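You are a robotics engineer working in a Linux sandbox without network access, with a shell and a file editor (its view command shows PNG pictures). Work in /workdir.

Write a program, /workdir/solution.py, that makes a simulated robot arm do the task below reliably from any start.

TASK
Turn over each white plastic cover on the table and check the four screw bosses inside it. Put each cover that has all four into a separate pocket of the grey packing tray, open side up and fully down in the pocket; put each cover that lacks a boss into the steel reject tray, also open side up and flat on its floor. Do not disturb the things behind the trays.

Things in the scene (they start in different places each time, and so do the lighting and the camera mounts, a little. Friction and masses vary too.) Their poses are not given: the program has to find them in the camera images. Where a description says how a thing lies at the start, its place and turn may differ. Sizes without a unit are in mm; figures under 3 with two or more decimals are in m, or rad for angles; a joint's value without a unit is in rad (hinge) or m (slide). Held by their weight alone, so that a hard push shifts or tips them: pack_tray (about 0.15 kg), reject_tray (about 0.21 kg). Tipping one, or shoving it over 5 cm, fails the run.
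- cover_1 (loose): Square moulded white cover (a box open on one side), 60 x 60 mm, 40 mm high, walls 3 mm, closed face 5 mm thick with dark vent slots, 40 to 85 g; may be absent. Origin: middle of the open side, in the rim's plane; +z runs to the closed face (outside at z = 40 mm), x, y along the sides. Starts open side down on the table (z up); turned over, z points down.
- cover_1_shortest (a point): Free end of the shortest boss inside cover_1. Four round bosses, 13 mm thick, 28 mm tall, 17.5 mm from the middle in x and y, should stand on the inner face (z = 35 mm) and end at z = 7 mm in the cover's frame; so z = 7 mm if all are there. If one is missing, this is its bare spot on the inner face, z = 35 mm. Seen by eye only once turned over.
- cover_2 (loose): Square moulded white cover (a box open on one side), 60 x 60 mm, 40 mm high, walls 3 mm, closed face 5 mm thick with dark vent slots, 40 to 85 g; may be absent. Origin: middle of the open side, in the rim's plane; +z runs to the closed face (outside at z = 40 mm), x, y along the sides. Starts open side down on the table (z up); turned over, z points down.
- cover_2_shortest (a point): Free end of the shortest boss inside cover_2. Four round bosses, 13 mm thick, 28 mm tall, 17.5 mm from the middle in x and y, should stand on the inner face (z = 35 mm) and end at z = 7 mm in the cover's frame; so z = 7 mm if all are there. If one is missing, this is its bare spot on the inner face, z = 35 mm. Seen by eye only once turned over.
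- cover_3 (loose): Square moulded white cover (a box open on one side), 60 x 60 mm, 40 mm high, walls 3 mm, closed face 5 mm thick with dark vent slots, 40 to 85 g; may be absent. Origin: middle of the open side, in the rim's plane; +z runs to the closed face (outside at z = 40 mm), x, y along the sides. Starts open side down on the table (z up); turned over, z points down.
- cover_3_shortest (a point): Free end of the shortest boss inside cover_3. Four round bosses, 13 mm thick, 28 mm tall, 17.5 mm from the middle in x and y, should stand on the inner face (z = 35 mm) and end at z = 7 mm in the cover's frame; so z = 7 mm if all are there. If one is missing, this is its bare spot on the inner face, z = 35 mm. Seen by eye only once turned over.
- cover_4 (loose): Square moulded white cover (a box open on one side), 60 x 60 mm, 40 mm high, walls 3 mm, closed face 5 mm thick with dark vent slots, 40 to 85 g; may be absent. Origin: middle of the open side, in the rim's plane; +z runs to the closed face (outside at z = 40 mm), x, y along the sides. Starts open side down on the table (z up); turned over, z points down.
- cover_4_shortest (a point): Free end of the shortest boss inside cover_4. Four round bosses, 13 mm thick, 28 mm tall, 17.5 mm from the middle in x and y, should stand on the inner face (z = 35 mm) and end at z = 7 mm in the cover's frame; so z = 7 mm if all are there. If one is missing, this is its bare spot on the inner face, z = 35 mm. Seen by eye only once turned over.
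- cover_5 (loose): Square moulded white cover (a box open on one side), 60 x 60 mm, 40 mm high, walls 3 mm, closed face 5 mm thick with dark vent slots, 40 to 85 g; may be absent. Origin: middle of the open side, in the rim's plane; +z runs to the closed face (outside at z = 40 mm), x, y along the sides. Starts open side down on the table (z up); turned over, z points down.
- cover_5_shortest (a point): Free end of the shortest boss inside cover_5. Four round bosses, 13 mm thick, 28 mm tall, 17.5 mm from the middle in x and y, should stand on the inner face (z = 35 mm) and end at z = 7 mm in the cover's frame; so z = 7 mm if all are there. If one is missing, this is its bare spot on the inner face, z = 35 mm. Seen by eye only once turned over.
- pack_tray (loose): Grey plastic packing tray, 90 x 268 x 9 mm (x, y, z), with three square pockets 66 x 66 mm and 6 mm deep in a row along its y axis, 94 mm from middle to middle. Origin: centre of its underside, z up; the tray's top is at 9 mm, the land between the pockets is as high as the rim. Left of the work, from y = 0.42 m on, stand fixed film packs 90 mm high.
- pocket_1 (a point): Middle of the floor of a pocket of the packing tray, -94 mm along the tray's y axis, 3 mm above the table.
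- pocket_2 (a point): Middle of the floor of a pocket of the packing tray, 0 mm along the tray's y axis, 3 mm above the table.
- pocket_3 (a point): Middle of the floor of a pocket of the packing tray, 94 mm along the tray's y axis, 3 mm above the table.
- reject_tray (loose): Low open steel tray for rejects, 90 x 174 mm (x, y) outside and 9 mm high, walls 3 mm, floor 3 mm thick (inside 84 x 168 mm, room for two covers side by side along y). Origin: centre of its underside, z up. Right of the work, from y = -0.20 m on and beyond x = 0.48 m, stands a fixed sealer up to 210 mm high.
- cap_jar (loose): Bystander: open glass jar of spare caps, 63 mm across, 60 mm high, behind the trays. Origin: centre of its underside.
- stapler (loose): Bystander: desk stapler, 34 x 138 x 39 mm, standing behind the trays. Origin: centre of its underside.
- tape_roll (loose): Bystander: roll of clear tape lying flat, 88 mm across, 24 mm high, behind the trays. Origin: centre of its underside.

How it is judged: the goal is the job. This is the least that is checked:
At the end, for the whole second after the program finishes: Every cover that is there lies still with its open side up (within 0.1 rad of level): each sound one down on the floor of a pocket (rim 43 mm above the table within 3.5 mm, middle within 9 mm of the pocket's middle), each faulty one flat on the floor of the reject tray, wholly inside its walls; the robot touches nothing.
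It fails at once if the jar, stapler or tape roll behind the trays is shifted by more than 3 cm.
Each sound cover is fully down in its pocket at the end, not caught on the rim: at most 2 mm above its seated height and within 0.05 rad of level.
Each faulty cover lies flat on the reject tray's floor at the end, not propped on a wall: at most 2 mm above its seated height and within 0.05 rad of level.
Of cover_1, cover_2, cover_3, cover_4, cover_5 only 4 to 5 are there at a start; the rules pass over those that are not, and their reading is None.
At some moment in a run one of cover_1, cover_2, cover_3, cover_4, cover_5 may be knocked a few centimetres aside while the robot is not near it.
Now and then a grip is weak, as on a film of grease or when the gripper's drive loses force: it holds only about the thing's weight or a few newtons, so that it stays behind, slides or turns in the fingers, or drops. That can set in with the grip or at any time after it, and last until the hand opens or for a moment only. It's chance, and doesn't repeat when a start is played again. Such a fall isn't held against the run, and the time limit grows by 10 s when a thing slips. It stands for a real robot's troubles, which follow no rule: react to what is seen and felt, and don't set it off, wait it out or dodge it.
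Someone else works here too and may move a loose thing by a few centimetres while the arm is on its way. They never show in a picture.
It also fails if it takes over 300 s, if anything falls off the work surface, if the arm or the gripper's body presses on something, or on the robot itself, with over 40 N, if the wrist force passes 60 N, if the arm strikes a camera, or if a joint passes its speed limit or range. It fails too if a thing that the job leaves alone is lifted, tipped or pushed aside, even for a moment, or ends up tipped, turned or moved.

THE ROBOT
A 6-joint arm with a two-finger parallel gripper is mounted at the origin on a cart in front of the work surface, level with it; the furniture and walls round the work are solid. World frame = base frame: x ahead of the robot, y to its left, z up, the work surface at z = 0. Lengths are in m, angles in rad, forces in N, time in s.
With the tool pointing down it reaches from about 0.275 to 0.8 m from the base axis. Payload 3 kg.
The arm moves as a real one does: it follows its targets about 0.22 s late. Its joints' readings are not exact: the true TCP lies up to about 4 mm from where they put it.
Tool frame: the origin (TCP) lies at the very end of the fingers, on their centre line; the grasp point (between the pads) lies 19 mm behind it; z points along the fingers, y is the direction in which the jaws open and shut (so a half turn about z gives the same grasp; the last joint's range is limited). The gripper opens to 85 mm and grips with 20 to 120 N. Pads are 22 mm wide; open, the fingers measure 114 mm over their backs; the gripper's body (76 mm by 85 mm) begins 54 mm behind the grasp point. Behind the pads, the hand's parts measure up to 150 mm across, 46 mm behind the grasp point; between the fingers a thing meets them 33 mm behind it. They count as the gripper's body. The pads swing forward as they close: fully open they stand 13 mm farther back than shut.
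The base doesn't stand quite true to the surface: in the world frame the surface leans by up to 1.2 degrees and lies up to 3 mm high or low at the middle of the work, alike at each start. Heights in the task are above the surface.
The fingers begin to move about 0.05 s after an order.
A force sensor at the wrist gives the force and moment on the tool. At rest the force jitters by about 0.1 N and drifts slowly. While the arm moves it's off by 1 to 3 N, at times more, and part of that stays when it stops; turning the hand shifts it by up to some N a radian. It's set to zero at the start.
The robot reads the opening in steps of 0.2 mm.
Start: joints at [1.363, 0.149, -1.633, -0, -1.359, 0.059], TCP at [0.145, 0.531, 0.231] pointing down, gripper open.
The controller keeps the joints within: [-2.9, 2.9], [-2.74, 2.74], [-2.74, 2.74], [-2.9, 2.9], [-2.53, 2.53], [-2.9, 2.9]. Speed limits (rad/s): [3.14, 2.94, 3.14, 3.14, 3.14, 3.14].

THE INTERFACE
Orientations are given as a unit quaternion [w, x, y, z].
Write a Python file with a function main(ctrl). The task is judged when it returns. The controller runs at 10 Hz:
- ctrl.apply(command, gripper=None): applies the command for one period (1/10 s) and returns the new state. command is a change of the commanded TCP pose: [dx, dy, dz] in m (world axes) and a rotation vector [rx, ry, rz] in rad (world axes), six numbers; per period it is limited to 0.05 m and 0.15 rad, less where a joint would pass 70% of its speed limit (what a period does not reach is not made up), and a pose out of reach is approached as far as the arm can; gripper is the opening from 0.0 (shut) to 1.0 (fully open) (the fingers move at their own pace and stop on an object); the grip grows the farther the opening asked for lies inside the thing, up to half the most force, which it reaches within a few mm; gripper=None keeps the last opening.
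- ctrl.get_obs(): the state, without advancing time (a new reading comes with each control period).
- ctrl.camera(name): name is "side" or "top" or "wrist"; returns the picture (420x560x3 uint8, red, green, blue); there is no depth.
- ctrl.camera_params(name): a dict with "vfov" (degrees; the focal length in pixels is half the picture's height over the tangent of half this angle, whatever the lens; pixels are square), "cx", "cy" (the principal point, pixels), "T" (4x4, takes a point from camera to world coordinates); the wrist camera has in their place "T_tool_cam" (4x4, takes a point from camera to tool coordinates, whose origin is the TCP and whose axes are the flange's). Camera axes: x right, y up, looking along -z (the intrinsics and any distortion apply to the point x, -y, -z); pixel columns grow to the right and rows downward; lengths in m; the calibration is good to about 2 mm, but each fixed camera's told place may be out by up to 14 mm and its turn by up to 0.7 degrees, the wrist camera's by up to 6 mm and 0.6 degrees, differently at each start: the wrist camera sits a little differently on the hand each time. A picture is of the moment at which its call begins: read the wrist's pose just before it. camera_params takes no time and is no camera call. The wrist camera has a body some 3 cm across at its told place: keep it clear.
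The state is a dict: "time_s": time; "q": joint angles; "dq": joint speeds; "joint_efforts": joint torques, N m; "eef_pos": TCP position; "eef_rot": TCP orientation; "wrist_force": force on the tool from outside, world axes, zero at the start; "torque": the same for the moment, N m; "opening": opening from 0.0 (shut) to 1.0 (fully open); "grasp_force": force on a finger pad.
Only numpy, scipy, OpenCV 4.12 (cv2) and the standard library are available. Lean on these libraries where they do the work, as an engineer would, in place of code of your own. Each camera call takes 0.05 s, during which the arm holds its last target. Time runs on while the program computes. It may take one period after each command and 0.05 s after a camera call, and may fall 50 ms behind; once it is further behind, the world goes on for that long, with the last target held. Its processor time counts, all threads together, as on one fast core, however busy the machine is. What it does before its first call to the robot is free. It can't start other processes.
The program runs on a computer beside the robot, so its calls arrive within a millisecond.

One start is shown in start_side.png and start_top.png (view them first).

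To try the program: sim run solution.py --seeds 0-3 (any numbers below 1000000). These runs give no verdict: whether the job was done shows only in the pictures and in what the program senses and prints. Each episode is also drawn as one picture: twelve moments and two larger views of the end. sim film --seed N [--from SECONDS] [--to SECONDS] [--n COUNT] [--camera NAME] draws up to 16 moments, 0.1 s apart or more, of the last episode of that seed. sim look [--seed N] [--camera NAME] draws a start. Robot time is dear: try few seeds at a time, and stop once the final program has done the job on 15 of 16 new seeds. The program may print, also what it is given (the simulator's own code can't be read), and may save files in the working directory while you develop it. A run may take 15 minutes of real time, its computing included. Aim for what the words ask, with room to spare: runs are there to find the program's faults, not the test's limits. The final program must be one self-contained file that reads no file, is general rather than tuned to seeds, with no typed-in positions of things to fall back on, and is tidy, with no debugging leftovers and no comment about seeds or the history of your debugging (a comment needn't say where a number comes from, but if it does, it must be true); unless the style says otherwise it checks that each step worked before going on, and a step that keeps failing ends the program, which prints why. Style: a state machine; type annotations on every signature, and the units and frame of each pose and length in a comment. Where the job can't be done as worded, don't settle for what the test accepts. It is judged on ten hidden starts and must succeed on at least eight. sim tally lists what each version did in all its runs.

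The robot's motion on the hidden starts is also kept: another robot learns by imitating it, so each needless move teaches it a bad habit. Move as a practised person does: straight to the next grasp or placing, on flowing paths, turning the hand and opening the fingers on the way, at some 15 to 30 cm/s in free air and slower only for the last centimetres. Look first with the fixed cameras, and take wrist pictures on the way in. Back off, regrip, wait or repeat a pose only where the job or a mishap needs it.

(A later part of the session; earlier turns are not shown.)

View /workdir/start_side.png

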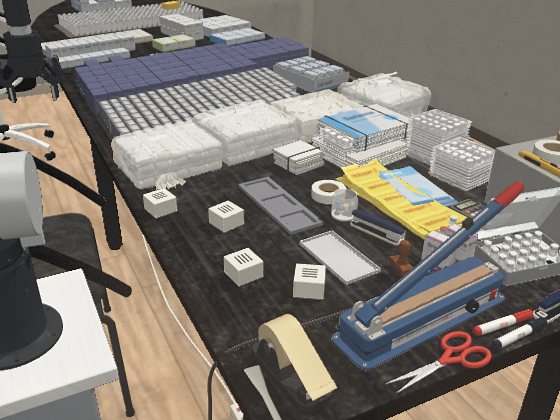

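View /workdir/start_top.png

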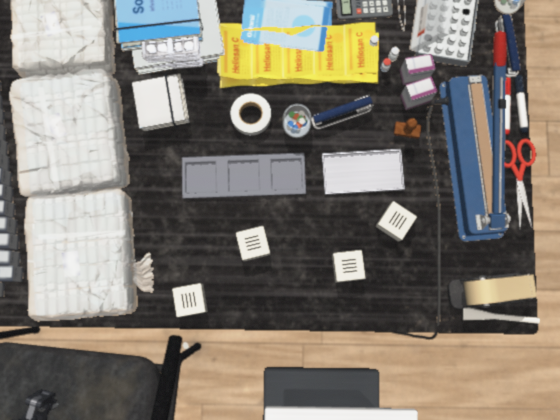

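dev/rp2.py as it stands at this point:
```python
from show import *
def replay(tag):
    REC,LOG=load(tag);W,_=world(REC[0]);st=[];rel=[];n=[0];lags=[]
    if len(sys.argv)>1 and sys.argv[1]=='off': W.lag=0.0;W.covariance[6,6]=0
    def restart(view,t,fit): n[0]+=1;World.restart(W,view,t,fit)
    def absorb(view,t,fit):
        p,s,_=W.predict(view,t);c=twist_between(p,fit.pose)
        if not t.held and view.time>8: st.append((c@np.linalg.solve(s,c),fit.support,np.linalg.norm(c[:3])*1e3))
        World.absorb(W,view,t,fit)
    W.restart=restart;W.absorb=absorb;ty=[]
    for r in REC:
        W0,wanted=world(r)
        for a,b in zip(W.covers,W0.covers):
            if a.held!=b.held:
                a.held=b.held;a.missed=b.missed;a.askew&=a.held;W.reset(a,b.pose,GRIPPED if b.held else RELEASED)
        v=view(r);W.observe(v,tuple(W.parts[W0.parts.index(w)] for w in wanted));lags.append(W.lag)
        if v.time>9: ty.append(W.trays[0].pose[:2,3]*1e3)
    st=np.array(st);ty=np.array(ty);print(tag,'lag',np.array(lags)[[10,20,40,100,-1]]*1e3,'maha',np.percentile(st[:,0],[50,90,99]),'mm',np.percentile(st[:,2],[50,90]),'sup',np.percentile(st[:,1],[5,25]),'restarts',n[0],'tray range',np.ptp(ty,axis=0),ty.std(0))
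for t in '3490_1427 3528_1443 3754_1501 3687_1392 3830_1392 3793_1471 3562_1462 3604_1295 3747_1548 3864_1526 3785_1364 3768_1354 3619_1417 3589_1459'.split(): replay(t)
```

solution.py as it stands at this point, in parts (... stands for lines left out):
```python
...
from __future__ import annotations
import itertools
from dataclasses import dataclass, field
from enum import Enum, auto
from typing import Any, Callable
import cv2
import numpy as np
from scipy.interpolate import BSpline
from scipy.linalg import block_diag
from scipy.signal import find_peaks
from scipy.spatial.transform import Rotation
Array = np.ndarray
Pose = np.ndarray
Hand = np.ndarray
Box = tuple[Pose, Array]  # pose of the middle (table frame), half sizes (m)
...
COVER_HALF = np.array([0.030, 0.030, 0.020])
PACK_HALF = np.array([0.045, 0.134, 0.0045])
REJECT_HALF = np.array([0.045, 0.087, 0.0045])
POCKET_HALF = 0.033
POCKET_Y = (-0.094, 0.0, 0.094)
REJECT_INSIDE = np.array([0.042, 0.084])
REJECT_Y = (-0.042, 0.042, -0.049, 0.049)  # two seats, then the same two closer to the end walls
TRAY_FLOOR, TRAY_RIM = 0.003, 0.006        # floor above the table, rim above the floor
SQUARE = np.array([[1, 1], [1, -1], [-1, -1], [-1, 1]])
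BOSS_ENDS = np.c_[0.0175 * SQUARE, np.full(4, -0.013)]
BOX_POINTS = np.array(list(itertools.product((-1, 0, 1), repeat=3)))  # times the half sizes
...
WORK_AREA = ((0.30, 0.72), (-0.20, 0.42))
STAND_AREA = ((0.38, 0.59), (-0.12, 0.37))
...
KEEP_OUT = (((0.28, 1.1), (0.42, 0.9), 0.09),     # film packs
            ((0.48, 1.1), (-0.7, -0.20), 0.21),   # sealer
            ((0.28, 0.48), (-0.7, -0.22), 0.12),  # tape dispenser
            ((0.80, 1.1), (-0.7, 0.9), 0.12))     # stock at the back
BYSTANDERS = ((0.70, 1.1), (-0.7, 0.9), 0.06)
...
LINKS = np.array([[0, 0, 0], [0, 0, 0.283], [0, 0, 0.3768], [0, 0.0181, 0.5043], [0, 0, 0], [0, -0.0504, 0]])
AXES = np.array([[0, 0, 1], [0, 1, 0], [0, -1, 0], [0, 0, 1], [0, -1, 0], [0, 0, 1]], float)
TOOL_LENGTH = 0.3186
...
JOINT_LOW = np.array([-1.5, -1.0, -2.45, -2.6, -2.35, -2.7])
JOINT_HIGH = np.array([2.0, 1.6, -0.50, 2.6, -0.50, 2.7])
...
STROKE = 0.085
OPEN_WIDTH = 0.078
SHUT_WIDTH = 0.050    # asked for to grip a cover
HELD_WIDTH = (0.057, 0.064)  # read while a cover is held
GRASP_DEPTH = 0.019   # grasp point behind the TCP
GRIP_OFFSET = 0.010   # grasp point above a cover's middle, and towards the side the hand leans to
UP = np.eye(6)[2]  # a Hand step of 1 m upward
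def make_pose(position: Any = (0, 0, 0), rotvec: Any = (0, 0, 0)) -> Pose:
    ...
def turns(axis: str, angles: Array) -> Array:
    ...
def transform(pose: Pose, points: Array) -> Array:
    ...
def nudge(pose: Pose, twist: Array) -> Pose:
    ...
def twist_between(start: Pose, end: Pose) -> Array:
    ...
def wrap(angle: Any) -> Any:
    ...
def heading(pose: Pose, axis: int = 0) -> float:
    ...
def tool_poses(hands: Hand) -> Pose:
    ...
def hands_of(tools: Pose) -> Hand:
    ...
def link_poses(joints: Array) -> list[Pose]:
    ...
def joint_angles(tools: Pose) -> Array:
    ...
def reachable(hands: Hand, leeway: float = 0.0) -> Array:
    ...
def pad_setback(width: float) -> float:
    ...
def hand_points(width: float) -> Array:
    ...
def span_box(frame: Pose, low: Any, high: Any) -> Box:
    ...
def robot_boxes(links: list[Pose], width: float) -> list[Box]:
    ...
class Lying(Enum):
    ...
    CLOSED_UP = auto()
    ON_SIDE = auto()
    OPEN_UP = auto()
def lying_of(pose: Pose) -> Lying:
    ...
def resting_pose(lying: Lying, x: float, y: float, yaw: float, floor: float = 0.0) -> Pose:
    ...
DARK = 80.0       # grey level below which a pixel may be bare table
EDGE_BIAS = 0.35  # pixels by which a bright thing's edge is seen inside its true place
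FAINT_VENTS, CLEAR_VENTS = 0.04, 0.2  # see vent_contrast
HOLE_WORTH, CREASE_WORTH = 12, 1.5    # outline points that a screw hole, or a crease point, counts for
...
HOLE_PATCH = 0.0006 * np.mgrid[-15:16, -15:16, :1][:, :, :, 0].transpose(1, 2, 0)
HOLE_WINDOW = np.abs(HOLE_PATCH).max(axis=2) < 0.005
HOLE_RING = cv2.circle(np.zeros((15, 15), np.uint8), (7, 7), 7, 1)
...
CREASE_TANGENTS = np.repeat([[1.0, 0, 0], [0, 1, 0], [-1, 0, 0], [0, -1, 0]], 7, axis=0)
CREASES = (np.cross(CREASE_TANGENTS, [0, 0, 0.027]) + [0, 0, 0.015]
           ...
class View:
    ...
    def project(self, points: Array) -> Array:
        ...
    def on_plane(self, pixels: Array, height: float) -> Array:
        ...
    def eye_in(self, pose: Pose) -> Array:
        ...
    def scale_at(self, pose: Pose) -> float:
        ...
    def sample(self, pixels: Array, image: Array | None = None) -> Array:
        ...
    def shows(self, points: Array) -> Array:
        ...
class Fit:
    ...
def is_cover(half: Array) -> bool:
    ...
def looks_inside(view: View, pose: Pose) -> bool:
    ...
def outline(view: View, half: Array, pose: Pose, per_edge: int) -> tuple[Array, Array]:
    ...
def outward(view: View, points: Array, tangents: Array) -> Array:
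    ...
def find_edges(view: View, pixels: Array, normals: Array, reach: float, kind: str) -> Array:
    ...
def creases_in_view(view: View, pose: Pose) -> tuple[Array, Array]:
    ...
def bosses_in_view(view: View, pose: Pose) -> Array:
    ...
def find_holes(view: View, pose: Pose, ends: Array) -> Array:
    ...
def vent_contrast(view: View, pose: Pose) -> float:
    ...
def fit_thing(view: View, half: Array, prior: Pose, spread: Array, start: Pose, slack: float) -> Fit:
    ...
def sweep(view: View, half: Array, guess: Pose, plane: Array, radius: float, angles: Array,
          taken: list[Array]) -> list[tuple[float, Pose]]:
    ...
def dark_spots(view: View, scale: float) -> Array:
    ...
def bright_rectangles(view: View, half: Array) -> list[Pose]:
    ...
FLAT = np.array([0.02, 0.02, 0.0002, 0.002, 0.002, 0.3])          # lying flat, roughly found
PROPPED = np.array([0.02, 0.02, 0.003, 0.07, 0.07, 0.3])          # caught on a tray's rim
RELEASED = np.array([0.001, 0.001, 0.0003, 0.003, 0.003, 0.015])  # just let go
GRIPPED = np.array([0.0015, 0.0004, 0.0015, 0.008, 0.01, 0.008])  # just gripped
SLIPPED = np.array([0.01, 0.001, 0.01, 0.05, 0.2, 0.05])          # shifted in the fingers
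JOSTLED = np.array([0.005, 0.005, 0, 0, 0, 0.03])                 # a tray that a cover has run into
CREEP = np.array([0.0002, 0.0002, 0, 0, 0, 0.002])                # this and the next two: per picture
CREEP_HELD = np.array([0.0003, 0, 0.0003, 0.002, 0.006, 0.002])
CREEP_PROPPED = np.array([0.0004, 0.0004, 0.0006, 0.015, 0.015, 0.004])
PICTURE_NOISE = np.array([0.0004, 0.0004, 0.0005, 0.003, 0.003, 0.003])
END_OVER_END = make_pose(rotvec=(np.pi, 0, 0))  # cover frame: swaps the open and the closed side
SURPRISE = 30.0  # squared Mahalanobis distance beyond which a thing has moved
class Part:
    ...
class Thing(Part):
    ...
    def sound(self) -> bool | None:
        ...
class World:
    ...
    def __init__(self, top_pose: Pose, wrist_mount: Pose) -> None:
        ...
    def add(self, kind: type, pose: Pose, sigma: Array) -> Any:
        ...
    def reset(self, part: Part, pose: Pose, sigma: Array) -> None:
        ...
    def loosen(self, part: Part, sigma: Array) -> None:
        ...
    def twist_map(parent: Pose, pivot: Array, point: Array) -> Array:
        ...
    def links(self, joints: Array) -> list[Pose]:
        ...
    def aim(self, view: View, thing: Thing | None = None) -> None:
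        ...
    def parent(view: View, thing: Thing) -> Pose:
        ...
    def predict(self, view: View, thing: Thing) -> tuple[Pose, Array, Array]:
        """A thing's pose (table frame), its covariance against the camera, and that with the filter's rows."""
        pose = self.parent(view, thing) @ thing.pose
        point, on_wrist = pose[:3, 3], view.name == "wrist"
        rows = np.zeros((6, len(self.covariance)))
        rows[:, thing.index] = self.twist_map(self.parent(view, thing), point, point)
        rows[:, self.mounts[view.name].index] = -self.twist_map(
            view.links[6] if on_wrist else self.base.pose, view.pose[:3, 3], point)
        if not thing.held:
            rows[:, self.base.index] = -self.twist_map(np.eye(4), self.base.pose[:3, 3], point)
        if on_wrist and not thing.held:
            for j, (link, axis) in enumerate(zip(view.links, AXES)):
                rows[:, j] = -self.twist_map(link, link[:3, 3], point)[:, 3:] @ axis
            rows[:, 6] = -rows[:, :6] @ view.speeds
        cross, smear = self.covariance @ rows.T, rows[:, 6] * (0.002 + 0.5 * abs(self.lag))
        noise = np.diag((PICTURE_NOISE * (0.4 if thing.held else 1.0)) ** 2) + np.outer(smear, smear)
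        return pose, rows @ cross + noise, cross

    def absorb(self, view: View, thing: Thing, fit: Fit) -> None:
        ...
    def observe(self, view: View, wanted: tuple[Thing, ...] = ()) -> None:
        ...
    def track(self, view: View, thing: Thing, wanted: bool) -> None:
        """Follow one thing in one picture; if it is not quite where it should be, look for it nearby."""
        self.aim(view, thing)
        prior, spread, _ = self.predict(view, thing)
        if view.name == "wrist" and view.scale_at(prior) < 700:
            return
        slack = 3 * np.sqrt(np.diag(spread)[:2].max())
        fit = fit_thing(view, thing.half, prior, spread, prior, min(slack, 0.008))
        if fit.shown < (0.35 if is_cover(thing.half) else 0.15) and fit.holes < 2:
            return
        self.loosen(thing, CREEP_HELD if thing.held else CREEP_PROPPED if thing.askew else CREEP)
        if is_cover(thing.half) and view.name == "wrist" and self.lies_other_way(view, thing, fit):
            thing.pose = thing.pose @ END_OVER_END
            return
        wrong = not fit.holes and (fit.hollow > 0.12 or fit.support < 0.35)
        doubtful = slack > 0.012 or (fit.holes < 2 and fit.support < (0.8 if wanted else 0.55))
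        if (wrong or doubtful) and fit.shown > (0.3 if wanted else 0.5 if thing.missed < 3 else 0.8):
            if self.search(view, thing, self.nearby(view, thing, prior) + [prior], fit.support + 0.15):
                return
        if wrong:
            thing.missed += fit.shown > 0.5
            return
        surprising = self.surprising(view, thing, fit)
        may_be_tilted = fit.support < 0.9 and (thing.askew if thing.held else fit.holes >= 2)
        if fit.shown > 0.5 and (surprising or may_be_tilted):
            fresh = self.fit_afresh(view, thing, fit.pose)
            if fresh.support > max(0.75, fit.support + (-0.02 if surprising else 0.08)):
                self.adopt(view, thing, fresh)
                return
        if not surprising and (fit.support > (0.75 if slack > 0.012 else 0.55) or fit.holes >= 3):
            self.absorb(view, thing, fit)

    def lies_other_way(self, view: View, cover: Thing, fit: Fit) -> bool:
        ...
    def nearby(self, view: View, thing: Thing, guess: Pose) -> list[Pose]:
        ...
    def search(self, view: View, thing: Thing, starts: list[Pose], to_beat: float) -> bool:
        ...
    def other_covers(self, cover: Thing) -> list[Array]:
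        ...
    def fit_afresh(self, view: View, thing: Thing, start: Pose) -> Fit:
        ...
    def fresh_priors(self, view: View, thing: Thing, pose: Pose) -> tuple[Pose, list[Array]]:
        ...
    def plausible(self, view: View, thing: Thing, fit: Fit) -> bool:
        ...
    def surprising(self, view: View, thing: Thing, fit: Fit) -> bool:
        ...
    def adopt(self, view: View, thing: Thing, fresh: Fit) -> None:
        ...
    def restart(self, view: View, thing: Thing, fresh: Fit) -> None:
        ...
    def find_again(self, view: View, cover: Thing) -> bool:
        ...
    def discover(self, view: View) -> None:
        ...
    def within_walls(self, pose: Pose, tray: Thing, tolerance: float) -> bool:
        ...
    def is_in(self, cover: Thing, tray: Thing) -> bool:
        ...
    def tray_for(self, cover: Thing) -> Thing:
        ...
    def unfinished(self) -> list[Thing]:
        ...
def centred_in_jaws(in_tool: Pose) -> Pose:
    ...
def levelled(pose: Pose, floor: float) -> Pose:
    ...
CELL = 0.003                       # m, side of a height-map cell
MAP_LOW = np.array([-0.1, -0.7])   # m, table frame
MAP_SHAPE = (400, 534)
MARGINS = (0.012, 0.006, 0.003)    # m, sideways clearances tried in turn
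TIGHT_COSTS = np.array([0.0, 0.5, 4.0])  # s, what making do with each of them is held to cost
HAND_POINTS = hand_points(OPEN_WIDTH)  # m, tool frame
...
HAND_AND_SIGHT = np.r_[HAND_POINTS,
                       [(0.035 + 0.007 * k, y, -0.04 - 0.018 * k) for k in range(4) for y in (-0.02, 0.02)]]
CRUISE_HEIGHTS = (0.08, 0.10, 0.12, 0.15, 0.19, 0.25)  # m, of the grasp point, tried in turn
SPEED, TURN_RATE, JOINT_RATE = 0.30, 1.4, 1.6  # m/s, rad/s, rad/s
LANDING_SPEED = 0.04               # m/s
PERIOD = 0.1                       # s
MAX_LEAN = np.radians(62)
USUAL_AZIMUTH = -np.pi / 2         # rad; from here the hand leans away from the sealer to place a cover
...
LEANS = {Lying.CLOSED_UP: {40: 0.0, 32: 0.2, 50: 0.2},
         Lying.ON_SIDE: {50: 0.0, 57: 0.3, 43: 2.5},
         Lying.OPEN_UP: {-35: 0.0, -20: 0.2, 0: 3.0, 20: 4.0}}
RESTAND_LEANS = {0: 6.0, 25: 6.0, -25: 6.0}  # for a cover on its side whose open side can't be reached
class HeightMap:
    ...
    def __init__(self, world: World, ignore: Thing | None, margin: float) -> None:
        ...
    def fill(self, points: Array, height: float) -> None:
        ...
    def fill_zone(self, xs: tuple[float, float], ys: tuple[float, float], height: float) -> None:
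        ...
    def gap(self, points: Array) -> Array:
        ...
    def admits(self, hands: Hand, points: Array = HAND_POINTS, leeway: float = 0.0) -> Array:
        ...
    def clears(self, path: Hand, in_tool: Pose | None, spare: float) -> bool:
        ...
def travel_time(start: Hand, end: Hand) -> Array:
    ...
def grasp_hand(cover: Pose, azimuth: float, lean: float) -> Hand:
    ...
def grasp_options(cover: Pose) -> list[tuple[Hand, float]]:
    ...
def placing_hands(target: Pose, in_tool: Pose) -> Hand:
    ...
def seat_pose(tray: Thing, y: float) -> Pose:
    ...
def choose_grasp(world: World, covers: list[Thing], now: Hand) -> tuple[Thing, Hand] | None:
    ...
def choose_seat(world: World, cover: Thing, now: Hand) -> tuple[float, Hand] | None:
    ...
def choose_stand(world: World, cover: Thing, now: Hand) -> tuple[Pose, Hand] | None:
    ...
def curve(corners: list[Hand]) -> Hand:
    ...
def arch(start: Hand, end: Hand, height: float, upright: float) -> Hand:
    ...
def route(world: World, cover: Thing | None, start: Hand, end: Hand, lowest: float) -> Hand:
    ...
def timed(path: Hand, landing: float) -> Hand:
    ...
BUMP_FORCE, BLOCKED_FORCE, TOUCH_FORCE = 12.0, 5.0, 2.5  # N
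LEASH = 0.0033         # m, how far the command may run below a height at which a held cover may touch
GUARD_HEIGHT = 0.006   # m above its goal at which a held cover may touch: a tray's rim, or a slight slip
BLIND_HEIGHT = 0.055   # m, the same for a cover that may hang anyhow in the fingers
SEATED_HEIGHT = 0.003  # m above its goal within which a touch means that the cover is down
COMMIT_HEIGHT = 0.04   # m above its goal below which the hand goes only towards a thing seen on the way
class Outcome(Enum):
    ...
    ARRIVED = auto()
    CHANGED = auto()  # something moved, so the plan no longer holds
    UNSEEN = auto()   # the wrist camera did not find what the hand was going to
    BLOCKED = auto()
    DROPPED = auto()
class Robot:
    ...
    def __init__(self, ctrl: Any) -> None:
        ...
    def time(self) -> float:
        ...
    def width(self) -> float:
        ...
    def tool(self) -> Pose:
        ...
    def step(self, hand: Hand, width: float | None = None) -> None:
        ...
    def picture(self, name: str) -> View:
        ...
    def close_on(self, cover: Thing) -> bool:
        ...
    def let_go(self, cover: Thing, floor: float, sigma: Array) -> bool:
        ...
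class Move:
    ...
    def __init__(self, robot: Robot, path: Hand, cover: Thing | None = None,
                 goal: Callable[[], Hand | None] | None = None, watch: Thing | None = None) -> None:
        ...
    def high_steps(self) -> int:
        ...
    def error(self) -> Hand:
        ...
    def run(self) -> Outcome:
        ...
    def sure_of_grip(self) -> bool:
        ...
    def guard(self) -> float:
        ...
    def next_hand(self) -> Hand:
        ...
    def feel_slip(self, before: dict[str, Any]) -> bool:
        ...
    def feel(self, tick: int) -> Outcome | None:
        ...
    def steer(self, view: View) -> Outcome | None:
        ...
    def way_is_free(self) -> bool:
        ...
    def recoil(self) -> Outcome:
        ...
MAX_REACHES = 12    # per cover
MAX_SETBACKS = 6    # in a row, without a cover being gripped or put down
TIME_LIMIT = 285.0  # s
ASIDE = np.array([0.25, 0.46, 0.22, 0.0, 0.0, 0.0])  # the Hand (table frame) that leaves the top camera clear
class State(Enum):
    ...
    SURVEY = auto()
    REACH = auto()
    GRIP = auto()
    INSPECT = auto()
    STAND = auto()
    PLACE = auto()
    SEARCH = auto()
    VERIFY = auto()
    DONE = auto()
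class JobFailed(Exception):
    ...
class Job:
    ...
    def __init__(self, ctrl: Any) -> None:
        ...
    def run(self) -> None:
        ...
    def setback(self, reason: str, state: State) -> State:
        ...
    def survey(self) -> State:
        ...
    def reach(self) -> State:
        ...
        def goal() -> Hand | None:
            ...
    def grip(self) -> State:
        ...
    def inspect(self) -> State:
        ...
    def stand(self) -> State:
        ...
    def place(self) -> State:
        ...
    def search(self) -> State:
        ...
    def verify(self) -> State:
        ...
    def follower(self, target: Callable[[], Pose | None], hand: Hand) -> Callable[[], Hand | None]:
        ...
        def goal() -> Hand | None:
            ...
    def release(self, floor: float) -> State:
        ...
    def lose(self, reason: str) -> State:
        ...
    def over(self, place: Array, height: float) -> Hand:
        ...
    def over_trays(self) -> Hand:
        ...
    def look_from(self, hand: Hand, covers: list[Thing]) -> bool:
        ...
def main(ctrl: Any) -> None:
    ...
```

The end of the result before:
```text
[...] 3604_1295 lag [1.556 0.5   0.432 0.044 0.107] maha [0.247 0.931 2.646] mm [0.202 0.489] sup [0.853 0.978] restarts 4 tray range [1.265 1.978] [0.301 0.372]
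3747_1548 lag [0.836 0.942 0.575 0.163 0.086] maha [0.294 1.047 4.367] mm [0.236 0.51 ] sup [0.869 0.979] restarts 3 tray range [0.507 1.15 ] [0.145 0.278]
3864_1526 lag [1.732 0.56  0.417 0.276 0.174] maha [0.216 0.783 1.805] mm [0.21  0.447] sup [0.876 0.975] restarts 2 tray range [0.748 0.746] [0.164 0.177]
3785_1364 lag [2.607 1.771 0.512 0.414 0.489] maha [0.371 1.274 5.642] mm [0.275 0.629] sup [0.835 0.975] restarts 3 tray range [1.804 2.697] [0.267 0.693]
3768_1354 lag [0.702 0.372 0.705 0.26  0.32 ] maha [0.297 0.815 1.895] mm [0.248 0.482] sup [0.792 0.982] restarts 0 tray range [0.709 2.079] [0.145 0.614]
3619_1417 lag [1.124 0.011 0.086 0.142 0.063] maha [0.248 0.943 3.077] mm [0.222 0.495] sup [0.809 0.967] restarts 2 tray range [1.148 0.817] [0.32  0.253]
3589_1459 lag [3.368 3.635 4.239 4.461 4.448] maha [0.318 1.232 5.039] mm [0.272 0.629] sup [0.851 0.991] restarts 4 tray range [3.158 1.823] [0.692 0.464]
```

```bash
cd /workdir/dev && export OPENBLAS_NUM_THREADS=1 && nproc && cat > rp3.py <<'E'
import sys,re
src=open('/workdir/solution.py').read()
sm,bl,cr=map(float,sys.argv[1:4])
src=src.replace("(0.002 + 0.5 * abs(self.lag))",f"(0.002 + {sm} * abs(self.lag))")
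if bl: src=src.replace("""        slack = 3 * np""",f"""        if view.name=='wrist' and not is_cover(thing.half):
            import dataclasses
            pts=transform(prior,BOX_POINTS*thing.half);pts=pts[view.shows(pts)]
            if len(pts):
                v2=dataclasses.replace(view,pose=self.links(view.joints)[6]@self.mounts['wrist'].pose)
                L=2*np.linalg.norm(v2.project(pts)-view.project(pts),axis=1).mean()
                if L>2: view=dataclasses.replace(view,grey=cv2.GaussianBlur(view.grey,(0,0),L*{bl}))
        slack = 3 * np""")
src=src.replace("else CREEP)",f"else CREEP*(1 if is_cover(thing.half) else {cr}))")
import types;m=types.ModuleType('solution');sys.modules['solution']=m;exec(src,m.__dict__)
s=open('rp2.py').read().split('\nfor t in')[0].replace("if not t.held and view.time>8","if not is_cover(t.half) and view.time>8")
exec(s);print(sys.argv[1:])
for t in '3490_1427 3528_1443 3589_1459 3768_1354'.split(): replay(t)
E
for a in "0.5 0 1" "1.0 0 1" "0.5 0.3 1" "1.0 0.3 1" "0.5 0.3 0.5" "1.0 0 0.5"; do python3 rp3.py $a > "o_$a" & done; wait; cat o_*; rm o_*
```

```text
4
['0.5', '0', '1']
3490_1427 lag [ 2.935 12.031 12.032 11.956 12.053] maha [ 0.642  3.08  10.204] mm [0.524 2.079] sup [0.802 0.947] restarts 3 tray range [2.645 3.625] [0.46  0.964]
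3528_1443 lag [ 9.466 12.87  11.839 10.626 10.004] maha [0.6   3.327 8.263] mm [0.523 1.551] sup [0.865 0.963] restarts 3 tray range [2.222 2.544] [0.524 0.388]
3589_1459 lag [3.368 3.635 4.239 4.461 4.448] maha [0.221 0.903 3.245] mm [0.262 0.622] sup [0.934 1.   ] restarts 4 tray range [3.158 1.823] [0.692 0.464]
3768_1354 lag [0.702 0.372 0.705 0.26  0.32 ] maha [0.216 0.554 1.701] mm [0.213 0.403] sup [0.95 1.  ] restarts 0 tray range [0.709 2.079] [0.145 0.614]
['0.5', '0.3', '0.5']
3490_1427 lag [ 3.533 12.01  12.157 11.842 11.917] maha [0.684 2.736 8.717] mm [0.472 1.755] sup [0.775 0.955] restarts 3 tray range [1.222 2.9  ] [0.214 0.792]
3528_1443 lag [ 9.528 12.386 11.207 10.246  9.949] maha [0.553 2.183 5.845] mm [0.419 1.241] sup [0.905 0.979] restarts 3 tray range [1.85  2.439] [0.451 0.281]
3589_1459 lag [3.511 3.679 4.225 4.498 4.443] maha [0.234 1.074 4.252] mm [0.248 0.571] sup [0.934 1.   ] restarts 4 tray range [2.35  1.562] [0.6   0.435]
3768_1354 lag [0.755 0.415 0.681 0.246 0.255] maha [0.232 0.62  1.311] mm [0.207 0.393] sup [0.967 1.   ] restarts 0 tray range [0.533 1.741] [0.102 0.519]
['0.5', '0.3', '1']
3490_1427 lag [ 2.935 12.054 12.138 11.88  11.938] maha [0.581 2.397 7.956] mm [0.477 1.857] sup [0.8   0.956] restarts 3 tray range [1.858 3.481] [0.351 0.936]
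3528_1443 lag [ 9.466 12.353 11.484 10.28   9.933] maha [0.483 1.917 5.914] mm [0.426 1.228] sup [0.907 0.976] restarts 3 tray range [2.171 2.698] [0.502 0.367]
3589_1459 lag [3.508 3.656 4.287 4.519 4.417] maha [0.213 0.849 3.317] mm [0.246 0.6  ] sup [0.934 1.   ] restarts 4 tray range [3.145 1.821] [0.692 0.458]
3768_1354 lag [0.702 0.372 0.705 0.26  0.32 ] maha [0.216 0.554 1.701] mm [0.213 0.403] sup [0.95 1.  ] restarts 0 tray range [0.709 2.079] [0.145 0.614]
['1.0', '0', '0.5']
3490_1427 lag [ 3.391 11.086 11.624 11.627 11.967] maha [0.7   2.586 9.919] mm [0.623 2.456] sup [0.826 0.952] restarts 3 tray range [1.666 3.167] [0.325 0.808]
3528_1443 lag [ 9.152 12.186 10.921 10.41  10.054] maha [0.654 3.244 7.793] mm [0.577 1.539] sup [0.845 0.963] restarts 3 tray range [1.854 1.733] [0.43  0.247]
3589_1459 lag [3.627 3.572 4.28  4.582 4.591] maha [0.23  0.977 4.508] mm [0.267 0.622] sup [0.934 1.   ] restarts 4 tray range [2.318 1.592] [0.585 0.458]
3768_1354 lag [0.745 0.363 0.666 0.245 0.24 ] maha [0.252 0.652 1.257] mm [0.206 0.388] sup [0.951 1.   ] restarts 0 tray range [0.502 1.753] [0.098 0.527]
['1.0', '0', '1']
3490_1427 lag [ 3.193 11.097 11.63  11.745 12.077] maha [0.597 2.479 8.831] mm [0.604 2.356] sup [0.828 0.952] restarts 3 tray range [2.557 3.786] [0.475 0.954]
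3528_1443 lag [ 9.025 12.182 11.197 10.341  9.984] maha [0.554 3.248 7.09 ] mm [0.551 1.635] sup [0.865 0.968] restarts 3 tray range [2.107 2.156] [0.511 0.379]
3589_1459 lag [3.636 3.543 4.316 4.569 4.534] maha [0.222 0.838 3.67 ] mm [0.28  0.699] sup [0.945 1.   ] restarts 4 tray range [3.131 1.835] [0.681 0.478]
3768_1354 lag [0.768 0.311 0.664 0.238 0.31 ] maha [0.214 0.563 1.699] mm [0.201 0.408] sup [0.952 1.   ] restarts 0 tray range [0.706 2.079] [0.144 0.614]
['1.0', '0.3', '1']
3490_1427 lag [ 3.193 11.158 11.647 11.808 12.012] maha [0.529 2.433 7.478] mm [0.566 1.87 ] sup [0.8   0.958] restarts 3 tray range [1.759 3.735] [0.375 0.985]
3528_1443 lag [ 9.025 11.839 10.95  10.087  9.94 ] maha [0.464 2.074 5.924] mm [0.483 1.346] sup [0.904 0.978] restarts 3 tray range [2.059 2.844] [0.488 0.377]
3589_1459 lag [3.744 3.573 4.355 4.602 4.506] maha [0.213 0.825 3.522] mm [0.275 0.672] sup [0.945 1.   ] restarts 4 tray range [3.159 1.823] [0.685 0.47 ]
3768_1354 lag [0.768 0.311 0.664 0.238 0.31 ] maha [0.214 0.563 1.699] mm [0.201 0.408] sup [0.952 1.   ] restarts 0 tray range [0.706 2.079] [0.144 0.614]
```

```bash
cd /workdir/dev && export OPENBLAS_NUM_THREADS=1 && cat > rp4.py <<'E'
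s=open('rp2.py').read().split('\nfor t in')[0].replace("        if v.time>9:","        if r['state']=='place' and v.time>8 and (v.time<24 or 45<v.time<61): print(round(v.time,1),(W.trays[0].pose[:2,3]*1e3).round(1),round(heading(W.trays[0].pose),3),int(W.trays[0].seen_at==v.time),[((np.linalg.inv(W.trays[0].pose)@c.pose)[:2,3]*1e3).round(1) for c in W.covers if W.is_in(c,W.trays[0])])\n        if v.time>9:")
exec(s);replay('3490_1427')
E
python3 rp4.py
```

```text
9.2 [614.1 260. ] -0.014 1 []
9.5 [613.9 260. ] -0.014 1 []
9.9 [613.9 260. ] -0.013 1 []
10.1 [613.9 260.1] -0.014 1 []
10.4 [613.9 260. ] -0.014 0 []
10.6 [614. 260.] -0.013 1 []
10.9 [614.2 260. ] -0.012 1 []
11.1 [614.4 260. ] -0.012 1 []
12.4 [614.2 259.7] -0.013 0 [array([1.2, 0.3])]
20.7 [614.8 258.5] -0.015 1 [array([0.7, 2. ])]
21.1 [614.9 258.4] -0.015 1 [array([0.5, 2.1])]
21.4 [614.9 258.3] -0.016 1 [array([0.5, 2.2])]
21.7 [614.9 258.4] -0.015 1 [array([0.5, 2.1])]
21.9 [615.  258.3] -0.014 1 [array([0.5, 2.1])]
22.2 [615.  258.4] -0.014 0 [array([0.5, 2.1])]
22.4 [615.  258.3] -0.014 0 [array([0.5, 2.1])]
22.7 [614.9 258.3] -0.014 0 [array([0.5, 2.1])]
23.9 [614.8 258.3] -0.014 0 [array([  2. , -93.7]), array([0.6, 2.1])]
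46.1 [614.8 257.6] -0.017 0 [array([  2.1, -92.9]), array([0.7, 1.9])]
46.4 [614.7 257.6] -0.016 1 [array([  2. , -92.9]), array([0.8, 1.9])]
46.8 [614.9 257.7] -0.018 1 [array([  2.1, -93. ]), array([0.7, 1.8])]
47.1 [615.  257.6] -0.018 1 [array([0.6, 1.9])]
47.5 [614.9 257.6] -0.021 1 [array([0.5, 2. ])]
47.8 [615.  257.7] -0.019 1 [array([0.5, 1.8])]
48.2 [615.  257.9] -0.019 1 [array([0.5, 1.6])]
48.4 [615.  258.1] -0.018 1 [array([0.4, 1.4])]
48.7 [615.  258.1] -0.018 0 [array([0.4, 1.4])]
48.9 [615.  258.1] -0.018 0 [array([0.4, 1.4])]
49.2 [615.  258.1] -0.018 0 [array([0.4, 1.4])]
50.1 [615.  258.1] -0.018 0 [array([0.4, 1.4])]
50.4 [615.  258.1] -0.018 0 [array([0.4, 1.4])]
50.6 [615.  258.1] -0.018 0 [array([0.4, 1.4])]
50.9 [615.2 258.3] -0.017 1 [array([0.3, 1.2])]
51.3 [615.3 258.5] -0.017 1 [array([0.2, 1. ])]
51.4 [615.4 258.3] -0.017 1 [array([0.1, 1.2])]
51.7 [615.4 258.4] -0.016 1 [array([0. , 1.1])]
51.9 [615.5 258.5] -0.016 1 [array([-0.,  1.])]
52.2 [615.5 258.5] -0.016 0 [array([-0.,  1.])]
52.4 [615.5 258.5] -0.016 0 [array([-0.,  1.])]
53.4 [615.5 258.5] -0.016 0 [array([-0.,  1.])]
53.6 [615.5 258.5] -0.016 0 [array([-0.,  1.])]
53.9 [615.5 258.5] -0.016 0 [array([-0.,  1.])]
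54.1 [615.5 258.5] -0.016 0 [array([-0.,  1.])]
54.4 [615.5 258.6] -0.016 1 [array([-0. ,  0.9])]
54.6 [615.5 258.6] -0.016 1 [array([-0. ,  0.9])]
54.9 [615.5 258.6] -0.015 1 [array([0.2, 0.9])]
55.1 [615.4 258.6] -0.015 1 [array([0.2, 0.9])]
55.4 [615.3 258.6] -0.015 1 [array([0.3, 0.9])]
55.6 [615.2 258.5] -0.015 1 [array([  1.2, -94.1]), array([0.3, 1. ])]
55.9 [615.1 258.2] -0.017 1 [array([  1.1, -93.6]), array([0.3, 1.2])]
56.2 [615.1 258.3] -0.018 1 [array([  1.2, -93.7]), array([0.3, 1.1])]
56.6 [615.  258.5] -0.017 1 [array([  1.8, -94.2]), array([0.4, 0.9])]
56.9 [615.  258.6] -0.016 1 [array([  1.7, -94.3]), array([0.4, 0.8])]
57.2 [615.  258.7] -0.016 1 [array([  1.7, -94.4]), array([0.4, 0.7])]
57.4 [615.  258.7] -0.016 0 [array([  1.7, -94.4]), array([0.4, 0.7])]
57.7 [615.  258.7] -0.016 0 [array([  1.7, -94.4]), array([0.4, 0.7])]
57.9 [615.  258.7] -0.016 0 [array([  1.7, -94.4]), array([0.4, 0.7])]
59.2 [615.  258.7] -0.016 0 [array([  1.7, -94.4]), array([ 0.1, 96.8]), array([0.4, 0.7])]
3490_1427 lag [ 2.935 12.031 12.032 11.956 12.053] maha [ 0.639  2.601 14.133] mm [0.472 1.863] sup [0.705 0.913] restarts 3 tray range [2.645 3.625] [0.46  0.964]
```

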